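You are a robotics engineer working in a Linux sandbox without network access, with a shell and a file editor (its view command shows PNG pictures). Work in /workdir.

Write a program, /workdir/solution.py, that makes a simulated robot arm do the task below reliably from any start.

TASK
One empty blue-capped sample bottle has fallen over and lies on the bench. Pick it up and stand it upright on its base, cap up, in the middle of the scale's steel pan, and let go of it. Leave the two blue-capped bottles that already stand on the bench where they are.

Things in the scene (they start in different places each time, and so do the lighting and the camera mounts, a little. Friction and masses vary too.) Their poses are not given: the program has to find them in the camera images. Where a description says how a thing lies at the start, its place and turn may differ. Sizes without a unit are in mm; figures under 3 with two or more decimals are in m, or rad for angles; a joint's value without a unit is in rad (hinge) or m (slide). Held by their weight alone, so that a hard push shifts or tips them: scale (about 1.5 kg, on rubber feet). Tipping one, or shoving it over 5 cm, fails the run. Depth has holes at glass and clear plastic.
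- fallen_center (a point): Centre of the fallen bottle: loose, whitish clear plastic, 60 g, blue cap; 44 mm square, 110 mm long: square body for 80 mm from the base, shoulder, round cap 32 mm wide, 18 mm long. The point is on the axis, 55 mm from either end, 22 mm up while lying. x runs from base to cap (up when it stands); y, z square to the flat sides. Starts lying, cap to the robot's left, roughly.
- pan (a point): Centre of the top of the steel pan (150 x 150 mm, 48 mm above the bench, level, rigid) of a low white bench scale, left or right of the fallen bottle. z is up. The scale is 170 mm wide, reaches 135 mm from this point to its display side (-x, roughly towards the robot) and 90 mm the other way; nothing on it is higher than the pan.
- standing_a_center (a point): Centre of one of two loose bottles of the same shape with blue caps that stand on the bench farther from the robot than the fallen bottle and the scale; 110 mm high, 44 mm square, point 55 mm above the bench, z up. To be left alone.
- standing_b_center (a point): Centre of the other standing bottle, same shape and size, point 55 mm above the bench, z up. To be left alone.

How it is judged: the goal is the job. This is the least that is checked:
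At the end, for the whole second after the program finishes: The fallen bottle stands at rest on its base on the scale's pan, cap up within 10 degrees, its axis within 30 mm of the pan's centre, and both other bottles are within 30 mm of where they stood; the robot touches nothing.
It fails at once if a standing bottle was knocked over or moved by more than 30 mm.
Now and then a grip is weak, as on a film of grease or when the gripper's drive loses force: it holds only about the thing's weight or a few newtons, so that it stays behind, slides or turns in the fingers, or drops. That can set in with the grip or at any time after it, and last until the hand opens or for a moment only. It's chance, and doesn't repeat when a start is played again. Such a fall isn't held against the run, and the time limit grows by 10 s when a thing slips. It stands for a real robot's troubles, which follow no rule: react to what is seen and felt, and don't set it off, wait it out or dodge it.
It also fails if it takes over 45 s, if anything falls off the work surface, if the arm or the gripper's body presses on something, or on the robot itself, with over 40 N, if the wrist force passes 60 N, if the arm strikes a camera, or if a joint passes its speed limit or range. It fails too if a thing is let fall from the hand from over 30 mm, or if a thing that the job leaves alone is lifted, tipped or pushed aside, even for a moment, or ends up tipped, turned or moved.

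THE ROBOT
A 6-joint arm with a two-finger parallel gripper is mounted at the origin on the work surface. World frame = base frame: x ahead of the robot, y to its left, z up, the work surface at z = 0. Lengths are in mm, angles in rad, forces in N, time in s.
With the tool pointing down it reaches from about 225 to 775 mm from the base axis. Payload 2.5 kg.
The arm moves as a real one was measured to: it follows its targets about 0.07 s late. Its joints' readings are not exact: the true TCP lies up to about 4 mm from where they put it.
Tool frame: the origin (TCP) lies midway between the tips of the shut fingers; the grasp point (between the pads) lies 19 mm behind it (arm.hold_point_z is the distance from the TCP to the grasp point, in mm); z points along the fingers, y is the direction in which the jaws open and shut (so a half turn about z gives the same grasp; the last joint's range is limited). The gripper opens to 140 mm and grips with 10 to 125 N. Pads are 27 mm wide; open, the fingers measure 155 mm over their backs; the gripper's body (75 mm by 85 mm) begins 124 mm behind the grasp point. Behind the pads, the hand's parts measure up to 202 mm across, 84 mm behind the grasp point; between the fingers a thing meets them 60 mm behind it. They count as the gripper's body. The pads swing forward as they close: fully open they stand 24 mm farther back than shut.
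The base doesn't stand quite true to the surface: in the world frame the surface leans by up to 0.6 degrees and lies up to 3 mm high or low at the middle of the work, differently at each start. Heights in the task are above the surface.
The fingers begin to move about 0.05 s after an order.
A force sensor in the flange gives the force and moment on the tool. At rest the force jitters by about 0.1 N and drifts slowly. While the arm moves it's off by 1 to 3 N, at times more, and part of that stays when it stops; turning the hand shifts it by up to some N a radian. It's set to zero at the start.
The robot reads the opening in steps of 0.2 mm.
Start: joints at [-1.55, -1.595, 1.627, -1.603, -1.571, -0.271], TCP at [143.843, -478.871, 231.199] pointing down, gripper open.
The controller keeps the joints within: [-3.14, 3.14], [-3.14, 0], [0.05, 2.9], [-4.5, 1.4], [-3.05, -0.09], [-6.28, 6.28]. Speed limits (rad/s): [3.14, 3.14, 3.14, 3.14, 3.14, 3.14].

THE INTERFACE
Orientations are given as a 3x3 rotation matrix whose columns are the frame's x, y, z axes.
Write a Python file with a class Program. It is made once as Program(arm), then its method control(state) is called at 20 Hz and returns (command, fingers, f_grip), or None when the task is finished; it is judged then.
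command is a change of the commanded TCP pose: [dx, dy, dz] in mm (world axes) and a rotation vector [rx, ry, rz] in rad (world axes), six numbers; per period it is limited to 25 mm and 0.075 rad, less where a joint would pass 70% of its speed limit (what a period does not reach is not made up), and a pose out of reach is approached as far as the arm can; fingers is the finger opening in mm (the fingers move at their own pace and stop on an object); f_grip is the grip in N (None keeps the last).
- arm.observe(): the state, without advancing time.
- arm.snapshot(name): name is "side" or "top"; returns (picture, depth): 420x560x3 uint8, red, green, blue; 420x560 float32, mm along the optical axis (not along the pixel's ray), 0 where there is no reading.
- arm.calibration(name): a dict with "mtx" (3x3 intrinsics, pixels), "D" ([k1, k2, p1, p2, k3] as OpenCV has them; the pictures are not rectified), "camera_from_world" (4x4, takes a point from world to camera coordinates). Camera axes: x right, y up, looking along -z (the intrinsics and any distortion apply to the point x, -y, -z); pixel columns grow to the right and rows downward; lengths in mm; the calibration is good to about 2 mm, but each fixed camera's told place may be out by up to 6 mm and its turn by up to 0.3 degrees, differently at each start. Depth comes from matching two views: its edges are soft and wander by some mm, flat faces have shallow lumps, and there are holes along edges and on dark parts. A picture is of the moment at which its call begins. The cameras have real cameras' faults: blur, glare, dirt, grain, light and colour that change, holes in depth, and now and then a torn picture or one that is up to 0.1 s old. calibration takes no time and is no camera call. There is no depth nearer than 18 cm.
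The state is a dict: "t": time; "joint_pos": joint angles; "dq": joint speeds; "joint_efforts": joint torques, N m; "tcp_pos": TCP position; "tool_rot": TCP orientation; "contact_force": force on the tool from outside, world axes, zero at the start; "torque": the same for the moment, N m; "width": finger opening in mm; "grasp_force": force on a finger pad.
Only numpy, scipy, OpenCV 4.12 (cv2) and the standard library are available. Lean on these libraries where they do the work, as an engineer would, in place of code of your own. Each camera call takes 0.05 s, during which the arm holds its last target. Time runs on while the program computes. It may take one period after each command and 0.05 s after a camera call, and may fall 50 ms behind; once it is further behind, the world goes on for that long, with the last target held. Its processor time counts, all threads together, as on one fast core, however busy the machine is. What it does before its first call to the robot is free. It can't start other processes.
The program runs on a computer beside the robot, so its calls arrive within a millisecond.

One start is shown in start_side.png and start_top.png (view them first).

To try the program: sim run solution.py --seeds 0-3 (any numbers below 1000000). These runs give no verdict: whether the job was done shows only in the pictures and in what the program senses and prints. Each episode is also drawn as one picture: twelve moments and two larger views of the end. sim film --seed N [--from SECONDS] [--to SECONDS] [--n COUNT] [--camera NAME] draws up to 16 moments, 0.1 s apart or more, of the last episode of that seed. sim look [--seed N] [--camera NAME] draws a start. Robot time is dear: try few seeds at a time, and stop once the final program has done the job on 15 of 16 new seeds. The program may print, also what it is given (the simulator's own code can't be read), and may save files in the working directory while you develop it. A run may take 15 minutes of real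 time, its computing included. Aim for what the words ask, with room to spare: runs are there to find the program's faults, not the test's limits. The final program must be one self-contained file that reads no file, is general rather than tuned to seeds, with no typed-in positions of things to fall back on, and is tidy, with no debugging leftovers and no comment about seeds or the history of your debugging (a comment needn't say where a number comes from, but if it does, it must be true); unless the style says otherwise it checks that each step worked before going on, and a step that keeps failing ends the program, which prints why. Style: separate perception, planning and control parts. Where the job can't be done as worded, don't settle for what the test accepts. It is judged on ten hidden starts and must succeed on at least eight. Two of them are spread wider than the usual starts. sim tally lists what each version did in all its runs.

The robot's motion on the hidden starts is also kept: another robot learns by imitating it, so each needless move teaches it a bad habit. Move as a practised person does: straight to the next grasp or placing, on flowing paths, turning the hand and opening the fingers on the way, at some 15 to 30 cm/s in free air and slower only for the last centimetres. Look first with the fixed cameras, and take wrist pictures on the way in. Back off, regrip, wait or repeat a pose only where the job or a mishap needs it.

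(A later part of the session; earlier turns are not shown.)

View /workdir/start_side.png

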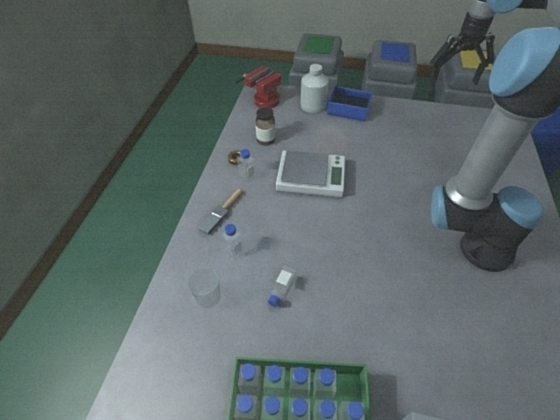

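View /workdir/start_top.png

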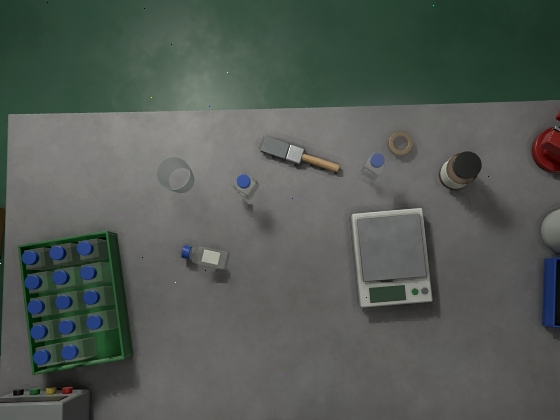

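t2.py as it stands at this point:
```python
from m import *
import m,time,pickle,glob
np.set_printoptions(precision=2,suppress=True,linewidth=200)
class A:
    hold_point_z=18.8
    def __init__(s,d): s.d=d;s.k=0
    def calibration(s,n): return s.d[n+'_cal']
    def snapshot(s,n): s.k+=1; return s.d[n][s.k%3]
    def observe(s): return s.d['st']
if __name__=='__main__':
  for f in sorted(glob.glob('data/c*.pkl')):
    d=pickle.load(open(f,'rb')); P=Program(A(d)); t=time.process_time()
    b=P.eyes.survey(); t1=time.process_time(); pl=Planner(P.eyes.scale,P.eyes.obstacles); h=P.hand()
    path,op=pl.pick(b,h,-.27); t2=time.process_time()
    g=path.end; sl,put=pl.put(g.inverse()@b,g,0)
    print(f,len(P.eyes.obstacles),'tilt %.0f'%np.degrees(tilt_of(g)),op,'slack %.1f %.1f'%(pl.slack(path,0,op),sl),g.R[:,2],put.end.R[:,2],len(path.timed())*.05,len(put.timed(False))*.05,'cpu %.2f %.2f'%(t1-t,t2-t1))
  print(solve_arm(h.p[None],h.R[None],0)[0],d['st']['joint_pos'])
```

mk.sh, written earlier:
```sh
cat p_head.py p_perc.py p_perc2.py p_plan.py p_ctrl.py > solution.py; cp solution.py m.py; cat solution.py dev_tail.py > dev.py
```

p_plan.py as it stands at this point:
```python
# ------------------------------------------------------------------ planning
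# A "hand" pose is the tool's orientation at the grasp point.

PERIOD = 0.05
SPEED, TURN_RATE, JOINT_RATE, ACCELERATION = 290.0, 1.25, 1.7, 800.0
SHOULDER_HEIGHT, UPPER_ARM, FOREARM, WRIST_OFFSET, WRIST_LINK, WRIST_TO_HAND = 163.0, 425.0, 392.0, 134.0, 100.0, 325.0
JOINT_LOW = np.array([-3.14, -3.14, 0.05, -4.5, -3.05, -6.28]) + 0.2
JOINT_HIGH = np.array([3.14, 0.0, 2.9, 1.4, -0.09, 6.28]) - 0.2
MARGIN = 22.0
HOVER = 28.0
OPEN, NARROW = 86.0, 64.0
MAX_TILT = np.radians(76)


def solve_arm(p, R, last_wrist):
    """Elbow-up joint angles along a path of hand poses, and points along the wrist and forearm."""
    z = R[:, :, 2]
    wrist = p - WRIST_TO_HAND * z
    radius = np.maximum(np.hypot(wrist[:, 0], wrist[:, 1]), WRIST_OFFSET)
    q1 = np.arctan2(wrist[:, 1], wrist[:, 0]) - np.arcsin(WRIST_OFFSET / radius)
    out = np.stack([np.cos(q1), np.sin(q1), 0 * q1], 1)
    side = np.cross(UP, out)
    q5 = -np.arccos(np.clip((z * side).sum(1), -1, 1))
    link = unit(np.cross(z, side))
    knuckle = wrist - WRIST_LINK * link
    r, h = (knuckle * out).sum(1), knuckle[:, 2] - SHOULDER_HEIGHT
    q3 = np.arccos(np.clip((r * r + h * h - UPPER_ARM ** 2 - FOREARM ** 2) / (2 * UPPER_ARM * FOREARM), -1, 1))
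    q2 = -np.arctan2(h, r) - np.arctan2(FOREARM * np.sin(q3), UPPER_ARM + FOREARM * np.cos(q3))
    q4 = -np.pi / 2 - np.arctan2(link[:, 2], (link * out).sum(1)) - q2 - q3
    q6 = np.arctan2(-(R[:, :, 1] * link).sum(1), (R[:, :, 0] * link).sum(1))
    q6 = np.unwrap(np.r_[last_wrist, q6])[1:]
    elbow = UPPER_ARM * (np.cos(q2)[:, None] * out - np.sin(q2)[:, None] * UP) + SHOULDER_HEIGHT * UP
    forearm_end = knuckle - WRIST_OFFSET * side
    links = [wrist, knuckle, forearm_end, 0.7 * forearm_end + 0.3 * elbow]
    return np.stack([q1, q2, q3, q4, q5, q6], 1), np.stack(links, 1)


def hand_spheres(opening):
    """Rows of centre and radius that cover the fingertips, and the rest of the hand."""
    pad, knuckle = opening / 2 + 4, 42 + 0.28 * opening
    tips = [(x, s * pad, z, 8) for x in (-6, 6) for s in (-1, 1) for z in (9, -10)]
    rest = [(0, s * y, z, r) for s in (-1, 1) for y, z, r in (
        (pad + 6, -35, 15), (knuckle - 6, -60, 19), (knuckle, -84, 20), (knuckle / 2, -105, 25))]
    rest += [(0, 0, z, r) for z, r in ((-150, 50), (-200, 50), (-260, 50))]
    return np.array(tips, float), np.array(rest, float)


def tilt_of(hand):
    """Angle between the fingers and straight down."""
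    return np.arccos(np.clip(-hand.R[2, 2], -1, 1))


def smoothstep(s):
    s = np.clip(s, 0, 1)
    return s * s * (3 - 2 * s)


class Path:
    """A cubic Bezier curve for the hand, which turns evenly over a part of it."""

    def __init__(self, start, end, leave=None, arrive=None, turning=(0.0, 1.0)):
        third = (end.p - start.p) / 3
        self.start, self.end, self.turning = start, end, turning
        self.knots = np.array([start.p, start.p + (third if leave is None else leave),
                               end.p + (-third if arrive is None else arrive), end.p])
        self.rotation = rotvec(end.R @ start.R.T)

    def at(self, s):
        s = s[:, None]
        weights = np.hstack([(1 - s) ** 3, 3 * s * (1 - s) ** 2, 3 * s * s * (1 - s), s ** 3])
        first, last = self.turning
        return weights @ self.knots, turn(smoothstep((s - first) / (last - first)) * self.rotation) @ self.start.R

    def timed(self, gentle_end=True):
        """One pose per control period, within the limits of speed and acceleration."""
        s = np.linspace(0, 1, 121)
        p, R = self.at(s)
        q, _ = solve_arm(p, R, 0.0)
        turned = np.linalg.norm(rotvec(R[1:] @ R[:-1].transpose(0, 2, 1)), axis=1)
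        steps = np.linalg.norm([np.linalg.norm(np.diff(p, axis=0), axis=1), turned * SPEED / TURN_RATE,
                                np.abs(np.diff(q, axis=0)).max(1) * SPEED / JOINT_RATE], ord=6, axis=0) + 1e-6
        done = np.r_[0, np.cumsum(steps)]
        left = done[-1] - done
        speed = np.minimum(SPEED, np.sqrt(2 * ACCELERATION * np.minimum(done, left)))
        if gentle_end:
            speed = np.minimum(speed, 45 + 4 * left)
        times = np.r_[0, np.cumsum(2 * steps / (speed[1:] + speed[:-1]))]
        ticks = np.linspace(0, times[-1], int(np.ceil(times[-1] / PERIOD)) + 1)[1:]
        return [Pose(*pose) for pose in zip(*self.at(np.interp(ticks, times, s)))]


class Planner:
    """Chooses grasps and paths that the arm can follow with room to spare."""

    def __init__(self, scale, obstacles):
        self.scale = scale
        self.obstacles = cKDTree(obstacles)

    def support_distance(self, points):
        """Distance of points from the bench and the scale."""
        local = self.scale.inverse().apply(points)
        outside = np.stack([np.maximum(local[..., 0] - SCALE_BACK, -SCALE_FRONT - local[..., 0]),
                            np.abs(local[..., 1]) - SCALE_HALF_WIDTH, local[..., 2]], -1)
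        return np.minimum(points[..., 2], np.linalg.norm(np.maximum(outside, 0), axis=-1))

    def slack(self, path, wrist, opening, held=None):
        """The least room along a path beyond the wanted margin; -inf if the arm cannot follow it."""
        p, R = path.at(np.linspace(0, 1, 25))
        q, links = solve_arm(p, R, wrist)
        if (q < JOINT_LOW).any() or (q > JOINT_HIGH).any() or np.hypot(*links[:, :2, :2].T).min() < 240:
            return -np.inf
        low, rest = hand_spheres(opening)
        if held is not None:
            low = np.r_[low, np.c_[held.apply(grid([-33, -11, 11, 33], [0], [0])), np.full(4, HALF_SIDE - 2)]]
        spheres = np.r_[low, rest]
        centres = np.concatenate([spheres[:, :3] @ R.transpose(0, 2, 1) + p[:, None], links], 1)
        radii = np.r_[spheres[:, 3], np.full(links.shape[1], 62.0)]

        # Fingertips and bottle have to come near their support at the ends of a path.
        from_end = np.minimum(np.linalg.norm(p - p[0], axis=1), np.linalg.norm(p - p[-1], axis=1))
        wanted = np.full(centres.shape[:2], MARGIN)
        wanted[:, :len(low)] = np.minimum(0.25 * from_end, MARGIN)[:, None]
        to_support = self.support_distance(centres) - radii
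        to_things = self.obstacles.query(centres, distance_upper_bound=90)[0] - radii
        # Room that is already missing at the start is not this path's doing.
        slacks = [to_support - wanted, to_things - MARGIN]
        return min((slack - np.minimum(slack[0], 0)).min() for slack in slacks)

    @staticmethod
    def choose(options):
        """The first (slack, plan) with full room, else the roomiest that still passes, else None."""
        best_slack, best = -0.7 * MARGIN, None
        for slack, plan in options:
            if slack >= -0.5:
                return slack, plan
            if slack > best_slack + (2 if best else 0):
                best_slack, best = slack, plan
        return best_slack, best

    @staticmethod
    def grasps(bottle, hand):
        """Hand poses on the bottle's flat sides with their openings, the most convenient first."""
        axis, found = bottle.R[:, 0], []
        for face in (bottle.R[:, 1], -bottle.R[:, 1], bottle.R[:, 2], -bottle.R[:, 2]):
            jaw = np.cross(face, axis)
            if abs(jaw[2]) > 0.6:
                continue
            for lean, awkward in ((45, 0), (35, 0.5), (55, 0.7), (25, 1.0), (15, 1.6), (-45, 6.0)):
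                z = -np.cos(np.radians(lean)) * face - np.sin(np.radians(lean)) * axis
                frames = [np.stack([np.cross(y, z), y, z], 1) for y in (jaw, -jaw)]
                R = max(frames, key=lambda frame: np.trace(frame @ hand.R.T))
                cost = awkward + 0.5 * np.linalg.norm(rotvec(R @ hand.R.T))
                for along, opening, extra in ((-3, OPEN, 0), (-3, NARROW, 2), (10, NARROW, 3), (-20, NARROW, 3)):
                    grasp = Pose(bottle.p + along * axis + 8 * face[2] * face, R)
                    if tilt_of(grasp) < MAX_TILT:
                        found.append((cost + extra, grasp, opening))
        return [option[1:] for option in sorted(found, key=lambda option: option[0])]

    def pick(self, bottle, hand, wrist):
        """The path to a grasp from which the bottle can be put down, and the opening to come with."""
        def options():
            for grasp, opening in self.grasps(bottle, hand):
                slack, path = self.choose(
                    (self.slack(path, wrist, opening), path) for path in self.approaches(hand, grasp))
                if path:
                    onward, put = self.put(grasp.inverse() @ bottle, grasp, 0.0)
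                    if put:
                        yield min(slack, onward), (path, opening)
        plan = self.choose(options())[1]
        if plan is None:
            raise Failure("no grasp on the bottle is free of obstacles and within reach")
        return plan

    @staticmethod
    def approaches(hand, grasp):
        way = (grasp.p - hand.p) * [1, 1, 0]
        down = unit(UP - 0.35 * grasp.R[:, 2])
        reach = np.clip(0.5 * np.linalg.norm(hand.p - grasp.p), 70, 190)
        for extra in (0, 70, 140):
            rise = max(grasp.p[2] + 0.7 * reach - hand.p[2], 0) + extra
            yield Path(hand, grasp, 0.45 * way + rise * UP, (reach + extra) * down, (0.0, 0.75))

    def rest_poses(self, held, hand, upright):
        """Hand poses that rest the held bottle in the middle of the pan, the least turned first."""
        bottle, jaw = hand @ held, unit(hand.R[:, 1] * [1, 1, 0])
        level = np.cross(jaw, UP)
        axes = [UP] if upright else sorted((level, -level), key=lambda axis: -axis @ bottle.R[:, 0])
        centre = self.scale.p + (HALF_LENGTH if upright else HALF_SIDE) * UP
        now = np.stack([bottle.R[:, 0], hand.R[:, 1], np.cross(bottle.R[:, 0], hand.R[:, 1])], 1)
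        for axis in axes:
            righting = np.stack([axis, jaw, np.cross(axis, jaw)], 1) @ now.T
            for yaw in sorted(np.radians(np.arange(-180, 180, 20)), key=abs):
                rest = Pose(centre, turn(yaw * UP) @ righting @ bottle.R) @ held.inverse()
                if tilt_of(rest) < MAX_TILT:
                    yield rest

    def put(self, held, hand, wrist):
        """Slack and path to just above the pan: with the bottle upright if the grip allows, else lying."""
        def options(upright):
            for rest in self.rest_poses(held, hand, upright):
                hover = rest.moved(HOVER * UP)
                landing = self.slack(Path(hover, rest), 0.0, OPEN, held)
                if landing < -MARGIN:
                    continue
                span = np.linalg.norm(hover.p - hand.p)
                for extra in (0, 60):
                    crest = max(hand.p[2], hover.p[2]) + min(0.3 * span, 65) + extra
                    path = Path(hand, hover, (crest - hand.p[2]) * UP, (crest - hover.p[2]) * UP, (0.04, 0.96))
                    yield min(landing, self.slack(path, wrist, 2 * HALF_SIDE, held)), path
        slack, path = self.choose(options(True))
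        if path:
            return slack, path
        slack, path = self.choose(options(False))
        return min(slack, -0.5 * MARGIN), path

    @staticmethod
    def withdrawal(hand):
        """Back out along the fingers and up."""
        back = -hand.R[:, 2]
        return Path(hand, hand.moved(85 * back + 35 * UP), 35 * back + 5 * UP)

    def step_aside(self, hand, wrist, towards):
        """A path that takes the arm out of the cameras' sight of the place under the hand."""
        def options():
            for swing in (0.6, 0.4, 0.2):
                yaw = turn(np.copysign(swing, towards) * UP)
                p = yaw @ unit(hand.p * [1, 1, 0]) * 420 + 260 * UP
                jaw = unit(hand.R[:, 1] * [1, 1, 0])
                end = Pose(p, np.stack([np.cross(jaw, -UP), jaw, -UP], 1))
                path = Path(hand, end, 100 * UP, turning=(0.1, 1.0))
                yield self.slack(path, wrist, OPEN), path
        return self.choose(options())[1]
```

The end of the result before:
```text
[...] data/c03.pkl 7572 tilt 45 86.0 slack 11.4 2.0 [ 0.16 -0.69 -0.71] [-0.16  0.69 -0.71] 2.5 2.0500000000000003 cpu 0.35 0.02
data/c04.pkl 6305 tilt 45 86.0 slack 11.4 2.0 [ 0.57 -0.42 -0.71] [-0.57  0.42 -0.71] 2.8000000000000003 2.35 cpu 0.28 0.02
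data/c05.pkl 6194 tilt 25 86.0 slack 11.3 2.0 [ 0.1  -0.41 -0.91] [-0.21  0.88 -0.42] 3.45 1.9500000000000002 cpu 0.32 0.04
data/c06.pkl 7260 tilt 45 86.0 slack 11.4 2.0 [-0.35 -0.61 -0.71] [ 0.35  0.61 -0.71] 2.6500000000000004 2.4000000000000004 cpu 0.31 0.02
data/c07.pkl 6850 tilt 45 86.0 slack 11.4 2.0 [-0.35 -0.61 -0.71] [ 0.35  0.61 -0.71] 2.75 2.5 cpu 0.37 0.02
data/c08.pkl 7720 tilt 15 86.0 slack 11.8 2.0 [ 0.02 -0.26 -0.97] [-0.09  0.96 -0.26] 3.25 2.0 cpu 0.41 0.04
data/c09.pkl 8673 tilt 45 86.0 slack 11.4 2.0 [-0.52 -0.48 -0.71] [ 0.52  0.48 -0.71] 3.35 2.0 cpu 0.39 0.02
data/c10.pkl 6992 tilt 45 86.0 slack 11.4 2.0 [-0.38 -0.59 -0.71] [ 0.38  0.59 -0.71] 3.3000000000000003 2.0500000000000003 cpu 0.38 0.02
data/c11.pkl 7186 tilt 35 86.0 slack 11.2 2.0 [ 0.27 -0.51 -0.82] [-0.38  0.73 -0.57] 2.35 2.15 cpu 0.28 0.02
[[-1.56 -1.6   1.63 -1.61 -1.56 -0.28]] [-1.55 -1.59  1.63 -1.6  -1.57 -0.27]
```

```bash
cd /workdir; cat > t3.py <<'E'
from t2 import *
for k in (5,8,11):
    d=pickle.load(open('data/c%02d.pkl'%k,'rb')); P=Program(A(d))
    b=P.eyes.survey(); pl=Planner(P.eyes.scale,P.eyes.obstacles); h=P.hand()
    g,op=pl.grasps(b,h)[0]
    print(k,[pl.slack(p,0,op) for p in pl.approaches(h,g)])
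    path=next(pl.approaches(h,g)); p,R=path.at(np.linspace(0,1,5)); q,l=solve_arm(p,R,0); print(q,l[-1])
    o=P.eyes.obstacles; print(b.p,o[np.linalg.norm(o-g.p,axis=1)<150][:20])
E
OMP_NUM_THREADS=1 python3 t3.py
```

```text
5 [-inf, -inf, -inf]
[[-1.56 -1.6   1.64 -1.61 -1.57 -0.28]
 [-1.04 -2.05  2.06 -1.78 -1.62  0.25]
 [ 0.02 -1.82  2.1  -2.   -2.14  1.3 ]
 [ 0.42 -1.31  1.79 -1.88 -2.34  1.83]
 [ 0.46 -1.04  1.72 -2.04 -2.33  1.88]] [[494.13 394.31 259.81]
 [406.66 350.98 281.51]
 [466.14 230.91 281.51]
 [384.4  190.42 355.73]]
[547.12 173.78  22.  ] []
8 [-inf, -inf, -inf]
[[-1.56 -1.59  1.64 -1.61 -1.57 -0.28]
 [-1.1  -2.05  2.06 -1.77 -1.63  0.22]
 [-0.05 -1.88  2.14 -1.94 -2.14  1.34]
 [ 0.37 -1.38  1.86 -1.79 -2.32  1.95]
 [ 0.41 -1.12  1.83 -1.98 -2.31  2.01]] [[473.94 354.52 259.81]
 [386.64 316.18 289.94]
 [440.53 193.49 289.94]
 [358.99 157.68 366.75]]
[494.86 128.68  22.  ] []
11 [-inf, -inf, -inf]
[[-1.56 -1.6   1.63 -1.61 -1.56 -0.28]
 [-1.31 -1.84  1.93 -1.86 -1.53 -0.08]
 [-0.91 -2.    2.32 -2.47 -1.68  0.2 ]
 [-0.52 -1.69  2.48 -3.06 -1.96  0.42]
 [-0.44 -1.25  2.48 -3.47 -2.01  0.49]] [[ 366.21  -25.46  259.81]
 [ 295.61    8.04  197.41]
 [ 238.16 -113.02  197.41]
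 [ 202.62  -96.15  308.23]]
[ 471.33 -226.43   22.  ] []
```

```bash
cd /workdir; python3 - <<'E'
s=open('p_plan.py').read()
s=s.replace(".min() < 240",".min() < 190")
s=s.replace("0.45 * way + rise * UP","0.45 * way + bow + rise * UP")
s=s.replace("        down = unit(UP","        outward = unit(hand.p * [1, 1, 0])\n        bow = 0.25 * max(-way @ outward, 0) * outward\n        down = unit(UP")
open('p_plan.py','w').write(s)
E
sh mk.sh; OMP_NUM_THREADS=1 python3 t2.py; sim run dev.py --seeds 0-1; ls pics
```

```text
data/c00.pkl 6070 tilt 45 86.0 slack 6.9 2.0 [-0.48 -0.52 -0.71] [ 0.48  0.52 -0.71] 3.7 1.9500000000000002 cpu 0.28 0.02
data/c01.pkl 7170 tilt 45 86.0 slack 11.4 2.0 [-0.35 -0.61 -0.71] [ 0.35  0.61 -0.71] 3.5 1.9000000000000001 cpu 0.28 0.02
data/c02.pkl 7220 tilt 45 86.0 slack 11.4 2.0 [-0.31 -0.64 -0.71] [ 0.31  0.64 -0.71] 3.45 2.1 cpu 0.29 0.02
data/c03.pkl 7572 tilt 45 86.0 slack 11.4 2.0 [ 0.16 -0.69 -0.71] [-0.16  0.69 -0.71] 2.5 2.0500000000000003 cpu 0.30 0.03
data/c04.pkl 6305 tilt 45 86.0 slack 11.4 2.0 [ 0.57 -0.42 -0.71] [-0.57  0.42 -0.71] 2.8000000000000003 2.35 cpu 0.19 0.02
data/c05.pkl 6194 tilt 45 86.0 slack 11.4 2.0 [ 0.17 -0.69 -0.71] [-0.17  0.69 -0.71] 3.5 1.9500000000000002 cpu 0.21 0.02
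data/c06.pkl 7260 tilt 45 86.0 slack 11.4 2.0 [-0.35 -0.61 -0.71] [ 0.35  0.61 -0.71] 2.6500000000000004 2.4000000000000004 cpu 0.29 0.02
data/c07.pkl 6850 tilt 45 86.0 slack 11.4 2.0 [-0.35 -0.61 -0.71] [ 0.35  0.61 -0.71] 2.75 2.5 cpu 0.33 0.03
data/c08.pkl 7720 tilt 45 86.0 slack 11.4 2.0 [ 0.07 -0.7  -0.71] [-0.07  0.7  -0.71] 3.3000000000000003 2.0 cpu 0.38 0.02
data/c09.pkl 8673 tilt 45 86.0 slack 11.4 2.0 [-0.52 -0.48 -0.71] [ 0.52  0.48 -0.71] 3.35 2.0 cpu 0.37 0.02
data/c10.pkl 6992 tilt 45 86.0 slack 11.4 2.0 [-0.38 -0.59 -0.71] [ 0.38  0.59 -0.71] 3.3000000000000003 2.0500000000000003 cpu 0.36 0.02
data/c11.pkl 7186 tilt 45 86.0 slack 11.4 2.0 [ 0.33 -0.63 -0.71] [-0.33  0.63 -0.71] 2.4000000000000004 2.2 cpu 0.37 0.02
[[-1.56 -1.6   1.63 -1.61 -1.56 -0.28]] [-1.55 -1.59  1.63 -1.6  -1.57 -0.27]
seed 0: ran (9.35 s)
  peaks (forces smoothed over 0.04 s; joint_speed as a share of its limit): {'wrist_N': 8.06, 'joint_speed': 0.47}
  printed:
    find_held_bottle [574.2 -44.3 128.6] lean 0.6 rating 0.85 cpu 0.024
    find_loose_bottle [575.6 -42.  105.3] lean 0.1 rating 0.81 cpu 0.076
    The bottle is 0 mm from the pan's middle, 0 degrees from upright.
    file 17241_4898 t 8.05
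seed 1: ran (8.7 s)
  peaks (forces smoothed over 0.04 s; joint_speed as a share of its limit): {'wrist_N': 26.55, 'joint_speed': 0.52}
  printed:
    find_held_bottle [441.7 239.5 129.5] lean 0.2 rating 0.84 cpu 0.028
    find_loose_bottle [443.2 234.9 109.6] lean 0.7 rating 0.78 cpu 0.076
    The bottle is 1 mm from the pan's middle, 1 degrees from upright.
    file 17241_4899 t 7.4
seed 0 drawn, picture: /workdir/pics/film_14_0.png
seed 1 drawn, picture: /workdir/pics/film_14_1.png
2 run
all_side.png
all_top.png
d_side.png
d_top.png
film_14_0.png
film_14_1.png
z.png
```

View /workdir/pics/film_14_0.png

```bash
cd /workdir; cat > lg.py <<'E'
import pickle,sys,numpy as np
from m import *
np.set_printoptions(precision=2,suppress=True,linewidth=200)
d=pickle.load(open('data/r%s.pkl'%sys.argv[1],'rb')); a,b=float(sys.argv[2]),float(sys.argv[3])
for st,c,tg,h in d['log']:
    if a<=st['t']<=b: print('%.2f'%st['t'],'tgt',tg[0].round(1),'hand',h[0].round(1),'w %.1f gf %.1f'%(st['width'],st['grasp_force']),'F',st['contact_force'],'T',st['torque'],c and c[1])
E
python3 lg.py 17241_4899 2.6 9;  python3 lg.py 17241_4898 6.2 7.5
cat > sh.py <<'E'
import pickle,sys,dbg,m
from m import *
class A:
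    def __init__(s,d): s.d=d
    def calibration(s,n): return s.d['cal'][n]
rows=[]
for name in sys.argv[1:]:
    d=pickle.load(open('data/r%s.pkl'%name,'rb')); e=Eyes(A(d)); it=iter(d['shots'])
    e.frames=lambda n: next(it)[1]
    b=e.survey()
    for st,fr in it:
        vs=e.views(fr)
        for v in vs: v.weigh(e.scale)
        b,r=find_loose_bottle(vs,e.other_caps); print(name,st['t'],b and b.p,r)
        rows.append(np.hstack([dbg.draw(m,v,f[0][0],[b] if b else [],None,b.p if b else e.scale.p,50,4) for v,f in zip(vs,fr)]))
cv2.imwrite('pics/z.png',np.vstack(rows))
E
python3 sh.py 17241_4898 17241_4899
```

View /workdir/pics/z.png

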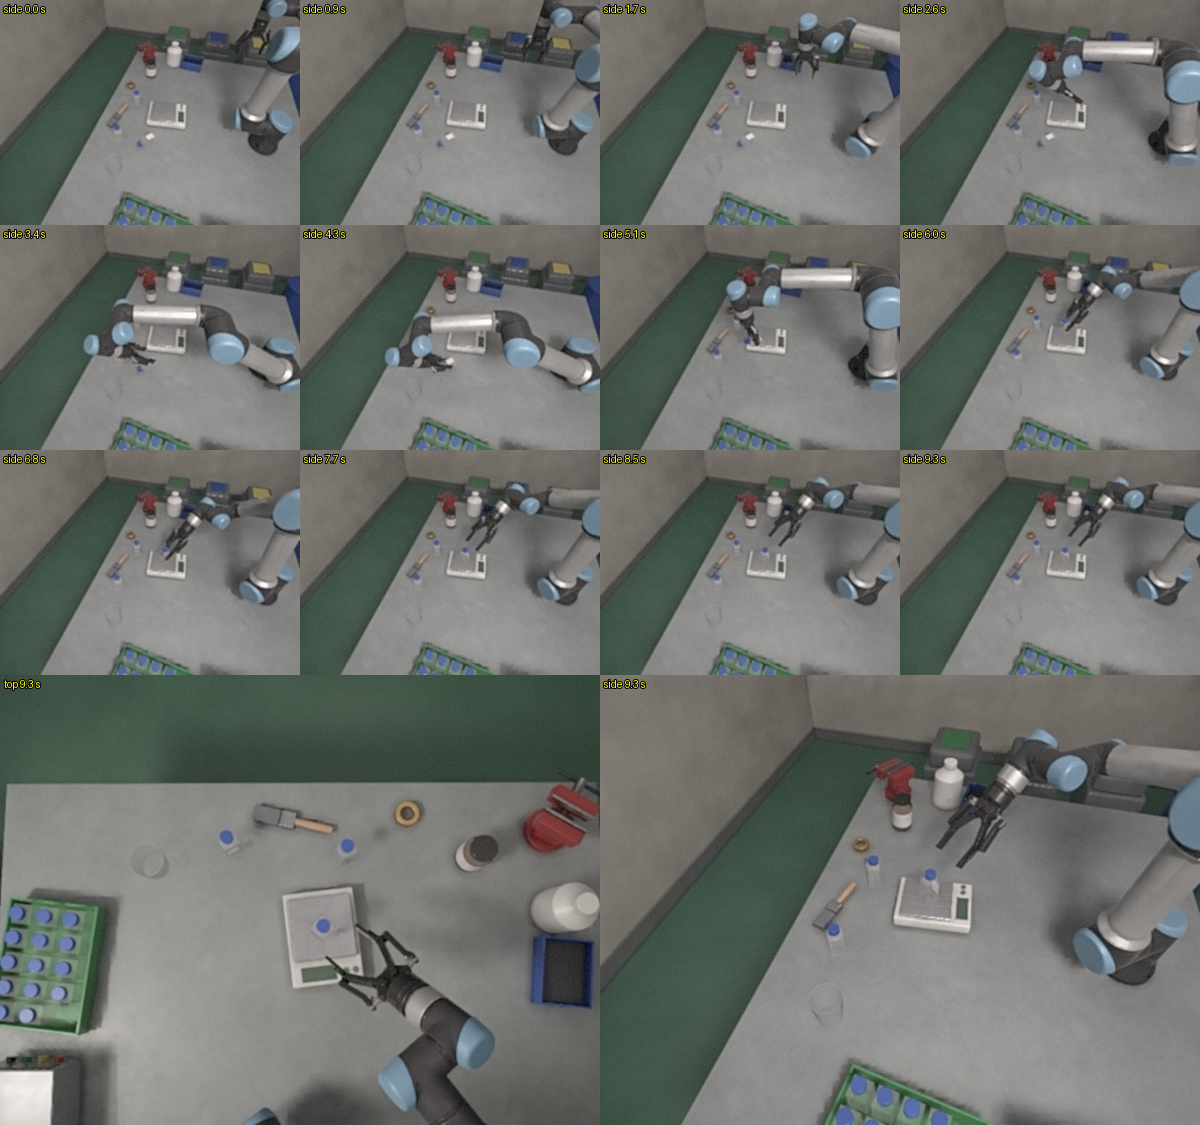

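```text
2.60 tgt [ 591.  -154.6   53.5] hand [ 585.  -155.8   72.5] w 86.0 gf 0.0 F [-0.87  5.28  0.98] T [0.87 1.04 0.1 ] 86.0
2.65 tgt [ 592.5 -154.7   47.4] hand [ 588.1 -154.9   63. ] w 86.0 gf 0.0 F [-0.01  4.62  1.91] T [0.86 1.08 0.07] 86.0
2.70 tgt [ 593.6 -154.9   42.4] hand [ 590.3 -154.6   55.1] w 86.0 gf 0.0 F [-0.71  3.73  1.83] T [0.84 1.08 0.04] 86.0
2.75 tgt [ 594.4 -155.2   38.2] hand [ 592.  -154.6   48.6] w 86.0 gf 0.0 F [-0.24  3.7   1.99] T [0.83 1.07 0.04] 86.0
2.80 tgt [ 595.1 -155.5   34.6] hand [ 593.2 -154.8   43.3] w 86.0 gf 0.0 F [-0.89  4.18  1.93] T [0.81 1.08 0.02] 86.0
2.85 tgt [ 595.4 -155.7   33.1] hand [ 594.1 -155.1   39. ] w 86.0 gf 0.0 F [-0.27  3.79  1.79] T [0.77 1.06 0.02] 86.0
2.90 tgt [ 595.6 -155.9   31.6] hand [ 594.8 -155.4   35.4] w 86.0 gf 0.0 F [-1.52  4.31  0.64] T [0.83 1.11 0.02] 86.0
2.95 tgt [ 595.9 -156.    30. ] hand [ 595.2 -155.7   33.2] w 86.0 gf 0.0 F [-1.78  3.87  1.57] T [0.77 1.05 0.01] 86.0
3.00 tgt [ 595.9 -156.    30. ] hand [ 595.5 -155.8   31.7] w 86.0 gf 0.0 F [-1.73  3.81  1.86] T [0.77 1.04 0.03] 0.0
3.05 tgt [ 595.9 -156.    30. ] hand [ 595.7 -155.9   30.4] w 86.0 gf 0.0 F [-0.5   3.72  1.28] T [0.79 1.09 0.03] 0.0
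3.10 tgt [ 595.9 -156.    30. ] hand [ 595.8 -156.    29.9] w 76.1 gf 0.0 F [-1.18  4.26  1.84] T [0.78 1.06 0.02] 0.0
3.15 tgt [ 595.9 -156.    30. ] hand [ 595.8 -156.    29.8] w 63.7 gf 0.0 F [-0.62  4.31  1.96] T [0.76 1.07 0.01] 0.0
3.20 tgt [ 595.9 -156.    30. ] hand [ 595.9 -156.    30. ] w 51.2 gf 0.0 F [-0.57  4.47  1.91] T [0.78 1.06 0.02] 0.0
3.25 tgt [ 595.9 -156.    30. ] hand [ 596.  -156.1   30.1] w 43.2 gf 32.0 F [-0.97  4.02  2.4 ] T [ 0.67  1.04 -0.06] 0.0
3.30 tgt [ 595.9 -156.    32. ] hand [ 595.9 -156.1   30.1] w 43.2 gf 32.1 F [-1.19  3.49  2.32] T [0.69 0.95 0.01] 0.0
3.35 tgt [ 595.9 -156.    34. ] hand [ 595.8 -156.    30.2] w 43.2 gf 32.0 F [-1.26  3.53  0.26] T [0.91 1.24 0.03] 0.0
3.40 tgt [ 595.7 -155.6   38.8] hand [ 595.8 -155.9   31.3] w 43.2 gf 32.0 F [-0.95  3.71  1.35] T [0.88 1.18 0.02] 0.0
3.45 tgt [ 595.4 -154.8   45.4] hand [ 595.7 -155.9   33.5] w 43.2 gf 32.0 F [-1.03  4.4   0.27] T [0.91 1.27 0.02] 0.0
3.50 tgt [ 594.8 -153.    53.9] hand [ 595.5 -155.6   37.5] w 43.2 gf 32.0 F [-0.78  4.24 -1.57] T [0.92 1.28 0.  ] 0.0
3.55 tgt [ 593.6 -149.9   63.8] hand [ 595.2 -154.8   43.6] w 43.2 gf 32.0 F [-0.55  4.28 -1.19] T [ 0.88  1.26 -0.02] 0.0
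3.60 tgt [ 591.8 -145.1   74.3] hand [ 594.6 -153.3   51.5] w 43.2 gf 32.0 F [-0.63  2.88 -2.13] T [ 0.87  1.25 -0.03] 0.0
3.65 tgt [ 589.4 -138.9   84.4] hand [ 593.5 -150.4   60.7] w 43.2 gf 32.0 F [-1.16  3.48 -1.8 ] T [ 0.84  1.23 -0.05] 0.0
3.70 tgt [ 586.8 -132.1   93.2] hand [ 591.9 -146.    70.9] w 43.2 gf 32.0 F [-1.14  2.76 -1.37] T [ 0.82  1.18 -0.04] 0.0
3.75 tgt [ 584.1 -124.9  100.8] hand [ 589.9 -140.2   81. ] w 43.2 gf 32.0 F [1.39 4.   0.61] T [ 0.76  1.1  -0.01] 0.0
3.80 tgt [ 581.3 -117.4  107.6] hand [ 587.6 -133.6   90.4] w 43.2 gf 32.0 F [0.61 3.71 1.23] T [0.75 1.06 0.01] 0.0
3.85 tgt [ 578.4 -109.6  113.8] hand [ 585.  -126.5   98.6] w 43.2 gf 32.0 F [0.28 4.18 0.26] T [0.73 1.03 0.02] 0.0
3.90 tgt [ 575.3 -101.5  119.4] hand [ 582.2 -119.1  105.8] w 43.2 gf 32.0 F [-1.86  3.66  0.55] T [0.73 1.01 0.01] 0.0
3.95 tgt [572.2 -93.1 124.6] hand [ 579.3 -111.4  112.2] w 43.2 gf 32.0 F [-2.5   2.88 -1.89] T [0.71 0.97 0.  ] 0.0
4.00 tgt [568.9 -84.4 129.4] hand [ 576.3 -103.3  117.9] w 43.2 gf 32.0 F [-0.72  4.08 -0.21] T [0.69 0.93 0.04] 0.0
4.05 tgt [565.5 -75.5 133.9] hand [573.2 -95.  123.2] w 43.2 gf 32.0 F [-0.    4.4   1.39] T [0.64 0.89 0.02] 0.0
4.10 tgt [562.  -66.2 138. ] hand [569.9 -86.4 128.1] w 43.2 gf 32.0 F [-0.71  3.44  0.54] T [0.63 0.85 0.02] 0.0
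4.15 tgt [558.4 -56.6 141.9] hand [566.6 -77.5 132.7] w 43.2 gf 32.0 F [0.56 2.55 1.69] T [0.58 0.79 0.03] 0.0
4.20 tgt [554.7 -46.7 145.5] hand [563.1 -68.3 136.9] w 43.2 gf 32.0 F [-0.31  2.08  0.93] T [0.55 0.73 0.01] 0.0
4.25 tgt [550.8 -36.5 148.8] hand [559.5 -58.8 140.9] w 43.2 gf 32.0 F [0.06 1.43 0.23] T [0.49 0.66 0.02] 0.0
4.30 tgt [546.9 -26.  151.9] hand [555.8 -48.9 144.5] w 43.2 gf 32.0 F [1.69 2.78 0.48] T [0.45 0.61 0.02] 0.0
4.35 tgt [542.8 -15.3 154.7] hand [552.  -38.8 147.9] w 43.2 gf 32.0 F [1.26 2.43 1.58] T [0.4  0.56 0.03] 0.0
4.40 tgt [538.7  -4.3 157.3] hand [548.1 -28.4 151. ] w 43.2 gf 32.0 F [0.53 3.01 2.52] T [0.35 0.47 0.03] 0.0
4.45 tgt [534.5   6.9 159.6] hand [544.  -17.7 153.9] w 43.2 gf 32.0 F [0.34 2.09 1.44] T [0.3  0.4  0.02] 0.0
4.50 tgt [530.2  18.3 161.6] hand [539.9  -6.8 156.6] w 43.2 gf 32.0 F [1.25 3.14 1.9 ] T [0.25 0.3  0.03] 0.0
4.55 tgt [525.8  29.8 163.4] hand [535.7   4.4 158.9] w 43.2 gf 32.0 F [3.49 2.87 1.75] T [0.19 0.25 0.05] 0.0
4.60 tgt [521.4  41.5 164.9] hand [531.4  15.7 161.1] w 43.2 gf 32.0 F [2.79 1.38 1.67] T [0.12 0.15 0.02] 0.0
4.65 tgt [517.   53.3 166.2] hand [527.1  27.2 162.9] w 43.2 gf 32.0 F [3.01 0.77 0.42] T [0.08 0.06 0.03] 0.0
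4.70 tgt [512.5  65.2 167.2] hand [522.7  38.8 164.5] w 43.2 gf 32.0 F [ 2.69  0.23 -1.56] T [ 0.02 -0.01  0.03] 0.0
4.75 tgt [508.   77.1 167.9] hand [518.2  50.6 165.9] w 43.2 gf 32.0 F [2.56 2.17 0.92] T [-0.05 -0.12  0.04] 0.0
4.80 tgt [503.5  89.2 168.4] hand [513.7  62.4 166.9] w 43.2 gf 32.0 F [1.95 1.94 0.47] T [-0.11 -0.2   0.06] 0.0
4.85 tgt [498.9 101.3 168.6] hand [509.2  74.4 167.7] w 43.2 gf 32.0 F [ 2.95  1.69 -0.16] T [-0.18 -0.29  0.06] 0.0
4.90 tgt [494.3 113.4 168.5] hand [504.7  86.4 168.2] w 43.2 gf 32.0 F [ 1.63  2.21 -0.98] T [-0.21 -0.37  0.06] 0.0
4.95 tgt [489.7 125.6 168. ] hand [500.1  98.5 168.5] w 43.2 gf 32.0 F [ 0.85  0.1  -1.82] T [-0.28 -0.45  0.03] 0.0
5.00 tgt [485.1 137.8 167.2] hand [495.5 110.6 168.4] w 43.2 gf 32.0 F [ 0.72  0.42 -0.09] T [-0.34 -0.54  0.04] 0.0
5.05 tgt [480.5 150.1 166.1] hand [490.9 122.8 168. ] w 43.2 gf 32.0 F [ 0.35  0.99 -1.74] T [-0.41 -0.63  0.02] 0.0
5.10 tgt [475.9 162.4 164.5] hand [486.3 135.  167.3] w 43.2 gf 32.0 F [ 2.78  2.54 -1.94] T [-0.46 -0.72  0.06] 0.0
5.15 tgt [471.2 174.8 162.3] hand [481.7 147.3 166.2] w 43.2 gf 32.0 F [ 2.38  0.58 -1.12] T [-0.51 -0.8   0.03] 0.0
5.20 tgt [466.6 187.1 159.6] hand [477.1 159.6 164.7] w 43.2 gf 32.0 F [ 2.13  1.79 -1.83] T [-0.56 -0.87  0.05] 0.0
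5.25 tgt [462.  199.3 155.9] hand [472.4 171.9 162.6] w 43.2 gf 32.0 F [ 2.31  2.41 -4.59] T [-0.63 -0.95  0.02] 0.0
5.30 tgt [457.9 210.1 151.6] hand [467.8 184.2 160. ] w 43.2 gf 32.0 F [ 1.86  0.39 -1.72] T [-0.66 -1.01  0.01] 0.0
5.35 tgt [454.6 218.9 146.8] hand [463.3 196.2 156.5] w 43.2 gf 32.0 F [ 2.27 -0.44 -2.93] T [-0.68 -1.12 -0.01] 0.0
5.40 tgt [452.1 225.4 141.6] hand [459.1 207.2 152.3] w 43.2 gf 32.0 F [ 2.06  0.86 -4.36] T [-0.72 -1.19 -0.01] 0.0
5.45 tgt [450.6 229.4 136.3] hand [455.7 216.3 147.5] w 43.2 gf 32.0 F [ 3.04  2.03 -4.71] T [-0.74 -1.25 -0.05] 0.0
5.50 tgt [449.9 231.2 131.9] hand [453.  223.3 142.3] w 43.2 gf 32.0 F [ 2.44  1.42 -4.49] T [-0.76 -1.31 -0.07] 0.0
5.55 tgt [449.8 231.6 129.3] hand [451.2 228.  137.2] w 43.2 gf 32.0 F [ 3.12  2.28 -4.17] T [-0.76 -1.31 -0.05] 0.0
5.60 tgt [449.8 231.7 128. ] hand [450.1 230.5 132.8] w 43.2 gf 32.0 F [ 1.08  3.49 -5.3 ] T [-0.79 -1.28 -0.05] 0.0
5.65 tgt [449.8 231.5 125.5] hand [449.6 231.7 127.9] w 43.2 gf 32.0 F [ 2.16  2.13 -5.51] T [-0.83 -1.3   0.01] 0.0
5.80 tgt [450.2 230.7 121.8] hand [449.8 231.7 127.6] w 43.2 gf 32.0 F [ 2.37  1.48 -2.33] T [-0.76 -1.15  0.02] 0.0
5.85 tgt [450.6 229.8 118.6] hand [450.  231.4 125.8] w 43.2 gf 32.0 F [ 1.81  1.77 -2.73] T [-0.73 -1.14  0.02] 0.0
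5.90 tgt [450.9 229.1 116.3] hand [450.2 230.8 122.7] w 43.2 gf 32.0 F [ 1.46  2.62 -3.65] T [-0.81 -1.24  0.01] 0.0
5.95 tgt [451.1 228.7 114.6] hand [450.5 230.  119.5] w 43.2 gf 32.0 F [ 1.23  2.03 -4.59] T [-0.84 -1.26  0.03] 0.0
6.00 tgt [451.2 228.5 113.3] hand [450.8 229.3 117. ] w 43.2 gf 32.0 F [ 0.89  0.6  -3.52] T [-0.86 -1.28  0.02] 0.0
6.05 tgt [451.2 228.4 112.2] hand [451.  228.8 115. ] w 43.2 gf 32.0 F [ 2.88  1.31 -3.38] T [-0.87 -1.28  0.05] 0.0
6.10 tgt [451.2 228.3 111.1] hand [451.1 228.6 113.6] w 43.2 gf 32.0 F [ 2.14  2.1  -3.62] T [-0.84 -1.27  0.03] 0.0
6.15 tgt [451.3 228.3 110. ] hand [451.2 228.4 112.3] w 43.2 gf 32.0 F [ 2.04  2.   -3.8 ] T [-0.82 -1.24  0.03] 0.0
6.20 tgt [451.3 228.3 108.9] hand [451.2 228.3 111.2] w 43.2 gf 32.0 F [ 1.43  2.38 -3.38] T [-0.82 -1.24  0.02] 0.0
6.25 tgt [451.3 228.3 107.8] hand [451.3 228.3 110.2] w 43.2 gf 32.0 F [ 1.81  2.43 -3.08] T [-0.83 -1.23  0.03] 0.0
6.30 tgt [451.3 228.3 107.8] hand [451.2 228.5 109.6] w 43.2 gf 33.7 F [ 2.82 -1.78 19.77] T [1.64 2.91 0.6 ] 86.0
6.35 tgt [451.3 228.3 107.8] hand [451.2 228.6 109.5] w 43.2 gf 34.4 F [ 2.48 -3.36 28.69] T [2.51 4.62 0.87] 86.0
6.40 tgt [451.3 228.3 107.8] hand [451.4 228.3 108.4] w 53.1 gf 0.0 F [ 1.66  2.09 -2.93] T [-0.79 -1.17  0.03] 86.0
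6.45 tgt [451.3 228.3 107.8] hand [451.3 228.3 107.9] w 65.5 gf 0.0 F [ 2.1   1.88 -3.22] T [-0.76 -1.15  0.03] 86.0
6.50 tgt [451.7 228.  108.5] hand [451.2 228.3 107.8] w 78.1 gf 0.0 F [ 2.33  1.73 -3.01] T [-0.76 -1.15  0.03] 86.0
6.55 tgt [453.1 227.  110.5] hand [451.3 228.3 107.9] w 85.7 gf 0.0 F [ 2.3   2.43 -3.28] T [-0.76 -1.14  0.05] 86.0
6.60 tgt [455.3 225.4 114. ] hand [451.6 227.9 108.5] w 86.0 gf 0.0 F [ 2.12  2.44 -4.19] T [-0.75 -1.14  0.03] 86.0
6.65 tgt [458.3 223.2 118.9] hand [452.7 227.1 110.2] w 86.0 gf 0.0 F [ 1.74  2.19 -3.89] T [-0.73 -1.17  0.04] 86.0
6.70 tgt [462.  220.4 125.3] hand [454.6 225.7 113.4] w 86.0 gf 0.0 F [ 0.1   0.42 -3.64] T [-0.75 -1.15  0.03] 86.0
6.75 tgt [466.4 217.2 133.4] hand [457.4 223.6 118. ] w 86.0 gf 0.0 F [ 2.08  2.   -4.  ] T [-0.77 -1.15  0.05] 86.0
6.80 tgt [471.3 213.5 143.1] hand [461. 221. 124.] w 86.0 gf 0.0 F [ 1.38  2.85 -6.11] T [-0.77 -1.18  0.05] 86.0
6.85 tgt [476.7 209.5 154.3] hand [465.2 217.9 131.7] w 86.0 gf 0.0 F [ 1.55  2.85 -5.32] T [-0.77 -1.16  0.03] 86.0
6.90 tgt [482.  205.6 165.7] hand [470.1 214.4 141. ] w 86.0 gf 0.0 F [ 2.04  1.79 -5.36] T [-0.78 -1.19  0.02] 86.0
6.95 tgt [486.6 202.2 175.7] hand [475.4 210.5 151.7] w 86.0 gf 0.0 F [-0.12  2.4  -3.15] T [-0.76 -1.16  0.04] 86.0
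7.00 tgt [490.5 199.4 184.1] hand [480.8 206.6 162.8] w 86.0 gf 0.0 F [ 2.18  1.1  -2.99] T [-0.73 -1.12  0.03] 86.0
7.05 tgt [493.7 197.  190.9] hand [485.6 203.1 173.1] w 86.0 gf 0.0 F [ 3.81  1.29 -3.44] T [-0.72 -1.11  0.04] 86.0
7.10 tgt [496.3 195.1 196.1] hand [489.7 200.1 181.9] w 86.0 gf 0.0 F [ 1.68  1.93 -2.  ] T [-0.71 -1.09  0.03] 86.0
7.15 tgt [498.1 193.8 199.9] hand [493.1 197.6 189.1] w 86.0 gf 0.0 F [ 2.38  3.15 -2.5 ] T [-0.7  -1.11  0.03] 86.0
7.20 tgt [499.2 192.9 202.1] hand [495.8 195.5 194.7] w 86.0 gf 0.0 F [ 1.76  1.38 -2.93] T [-0.73 -1.1   0.02] 86.0
7.25 tgt [499.6 192.6 202.9] hand [497.8 194.1 198.8] w 86.0 gf 0.0 F [ 1.94  1.26 -2.98] T [-0.73 -1.1   0.02] 86.0
7.30 tgt [499.6 192.6 202.9] hand [499.7 192.6 202.8] w 86.0 gf 0.0 F [ 2.21  0.71 -3.31] T [-0.73 -1.13  0.04] None
6.30 tgt [570.8 -47.  121.7] hand [570.3 -47.8 127.5] w 43.4 gf 29.6 F [ 3.05 -4.59  3.75] T [-1.13  0.8  -0.12] 0.0
6.35 tgt [571.1 -46.5 118.8] hand [570.5 -47.6 125.7] w 43.4 gf 29.6 F [ 3.18 -4.32  4.17] T [-1.15  0.84 -0.11] 0.0
6.40 tgt [571.4 -46.1 116.6] hand [570.7 -47.2 122.7] w 43.4 gf 29.6 F [ 2.94 -4.54  2.28] T [-1.23  0.91 -0.1 ] 0.0
6.45 tgt [571.5 -45.8 115. ] hand [570.9 -46.6 119.6] w 43.4 gf 29.6 F [ 2.99 -3.65  2.16] T [-1.26  0.95 -0.1 ] 0.0
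6.50 tgt [571.6 -45.7 113.8] hand [571.2 -46.2 117.2] w 43.4 gf 29.6 F [ 2.42 -4.21  2.29] T [-1.24  0.94 -0.11] 0.0
6.55 tgt [571.7 -45.6 112.7] hand [571.3 -45.8 115.4] w 43.4 gf 29.6 F [ 2.51 -4.62  2.25] T [-1.23  0.93 -0.11] 0.0
6.60 tgt [571.7 -45.5 111.6] hand [571.5 -45.7 114. ] w 43.4 gf 29.6 F [ 3.03 -4.47  2.65] T [-1.22  0.91 -0.11] 0.0
6.65 tgt [571.7 -45.5 110.5] hand [571.5 -45.5 112.8] w 43.4 gf 29.6 F [ 3.41 -4.11  2.45] T [-1.2   0.9  -0.11] 0.0
6.70 tgt [571.7 -45.5 109.4] hand [571.6 -45.5 111.8] w 43.4 gf 29.6 F [ 3.91 -3.61  2.85] T [-1.19  0.89 -0.12] 0.0
6.75 tgt [571.7 -45.5 108.3] hand [571.6 -45.5 110.6] w 43.4 gf 29.6 F [ 3.26 -3.76  3.01] T [-1.19  0.91 -0.1 ] 0.0
6.80 tgt [571.7 -45.5 107.2] hand [571.6 -45.5 109.5] w 43.4 gf 29.6 F [ 2.49 -3.95  2.65] T [-1.21  0.92 -0.11] 0.0
6.85 tgt [571.7 -45.5 106.1] hand [571.6 -45.5 108.5] w 43.4 gf 29.6 F [ 3.61 -4.    2.77] T [-1.2   0.93 -0.11] 0.0
6.90 tgt [571.7 -45.5 105. ] hand [571.6 -45.5 107.4] w 43.4 gf 29.6 F [ 2.61 -4.12  4.02] T [-1.19  0.9  -0.11] 0.0
6.95 tgt [571.7 -45.5 105. ] hand [571.6 -45.5 106.3] w 43.4 gf 30.1 F [ 0.13 -4.82  6.2 ] T [-0.74  0.71  0.11] 86.0
7.00 tgt [571.7 -45.5 105. ] hand [572.1 -45.5 106. ] w 43.4 gf 30.5 F [ 0.37 -3.43 14.55] T [ 0.71 -0.42  0.31] 86.0
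7.05 tgt [571.7 -45.5 105. ] hand [571.8 -45.5 105.2] w 53.3 gf 0.0 F [ 2.91 -4.65  3.37] T [-1.1   0.83 -0.1 ] 86.0
7.10 tgt [571.7 -45.5 105. ] hand [571.6 -45.5 105. ] w 65.7 gf 0.0 F [ 2.79 -3.75  3.53] T [-1.08  0.81 -0.09] 86.0
7.15 tgt [571.3 -45.9 105.7] hand [571.7 -45.5 105. ] w 78.2 gf 0.0 F [ 2.59 -4.12  3.4 ] T [-1.05  0.77 -0.13] 86.0
7.20 tgt [570.2 -47.2 107.7] hand [571.6 -45.6 105.1] w 85.7 gf 0.0 F [ 3.08 -3.49  3.02] T [-1.08  0.8  -0.09] 86.0
7.25 tgt [568.3 -49.1 111.1] hand [571.2 -45.9 105.6] w 86.0 gf 0.0 F [ 3.35 -3.66  1.73] T [-1.09  0.8  -0.11] 86.0
7.30 tgt [565.8 -51.8 116. ] hand [570.1 -46.9 107.3] w 86.0 gf 0.0 F [ 3.71 -4.26  1.98] T [-1.12  0.79 -0.13] 86.0
7.35 tgt [562.6 -55.2 122.5] hand [568.4 -48.6 110.4] w 86.0 gf 0.0 F [ 4.45 -3.59  3.09] T [-1.1   0.79 -0.11] 86.0
7.40 tgt [558.9 -59.2 130.5] hand [566.  -51.2 114.9] w 86.0 gf 0.0 F [ 3.49 -3.57  3.3 ] T [-1.09  0.8  -0.12] 86.0
7.45 tgt [554.7 -63.6 140.2] hand [563.1 -54.4 121. ] w 86.0 gf 0.0 F [ 3.48 -2.88  1.94] T [-1.11  0.81 -0.12] 86.0
7.50 tgt [550.1 -68.6 151.4] hand [559.5 -58.2 128.6] w 86.0 gf 0.0 F [ 3.52 -3.23  2.78] T [-1.1   0.79 -0.1 ] 86.0
17241_4898 6.15 [573.57031922 -43.88950482 128.85327941] 0.8517928719520569
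17241_4898 7.95 [575.62571346 -41.96799381 105.32438629] 0.8051764369010925
17241_4899 5.65 [441.52099951 238.5375341  128.73463665] 0.8413851857185364
17241_4899 7.3 [443.21976974 234.94438963 109.64398896] 0.7839484214782715
```

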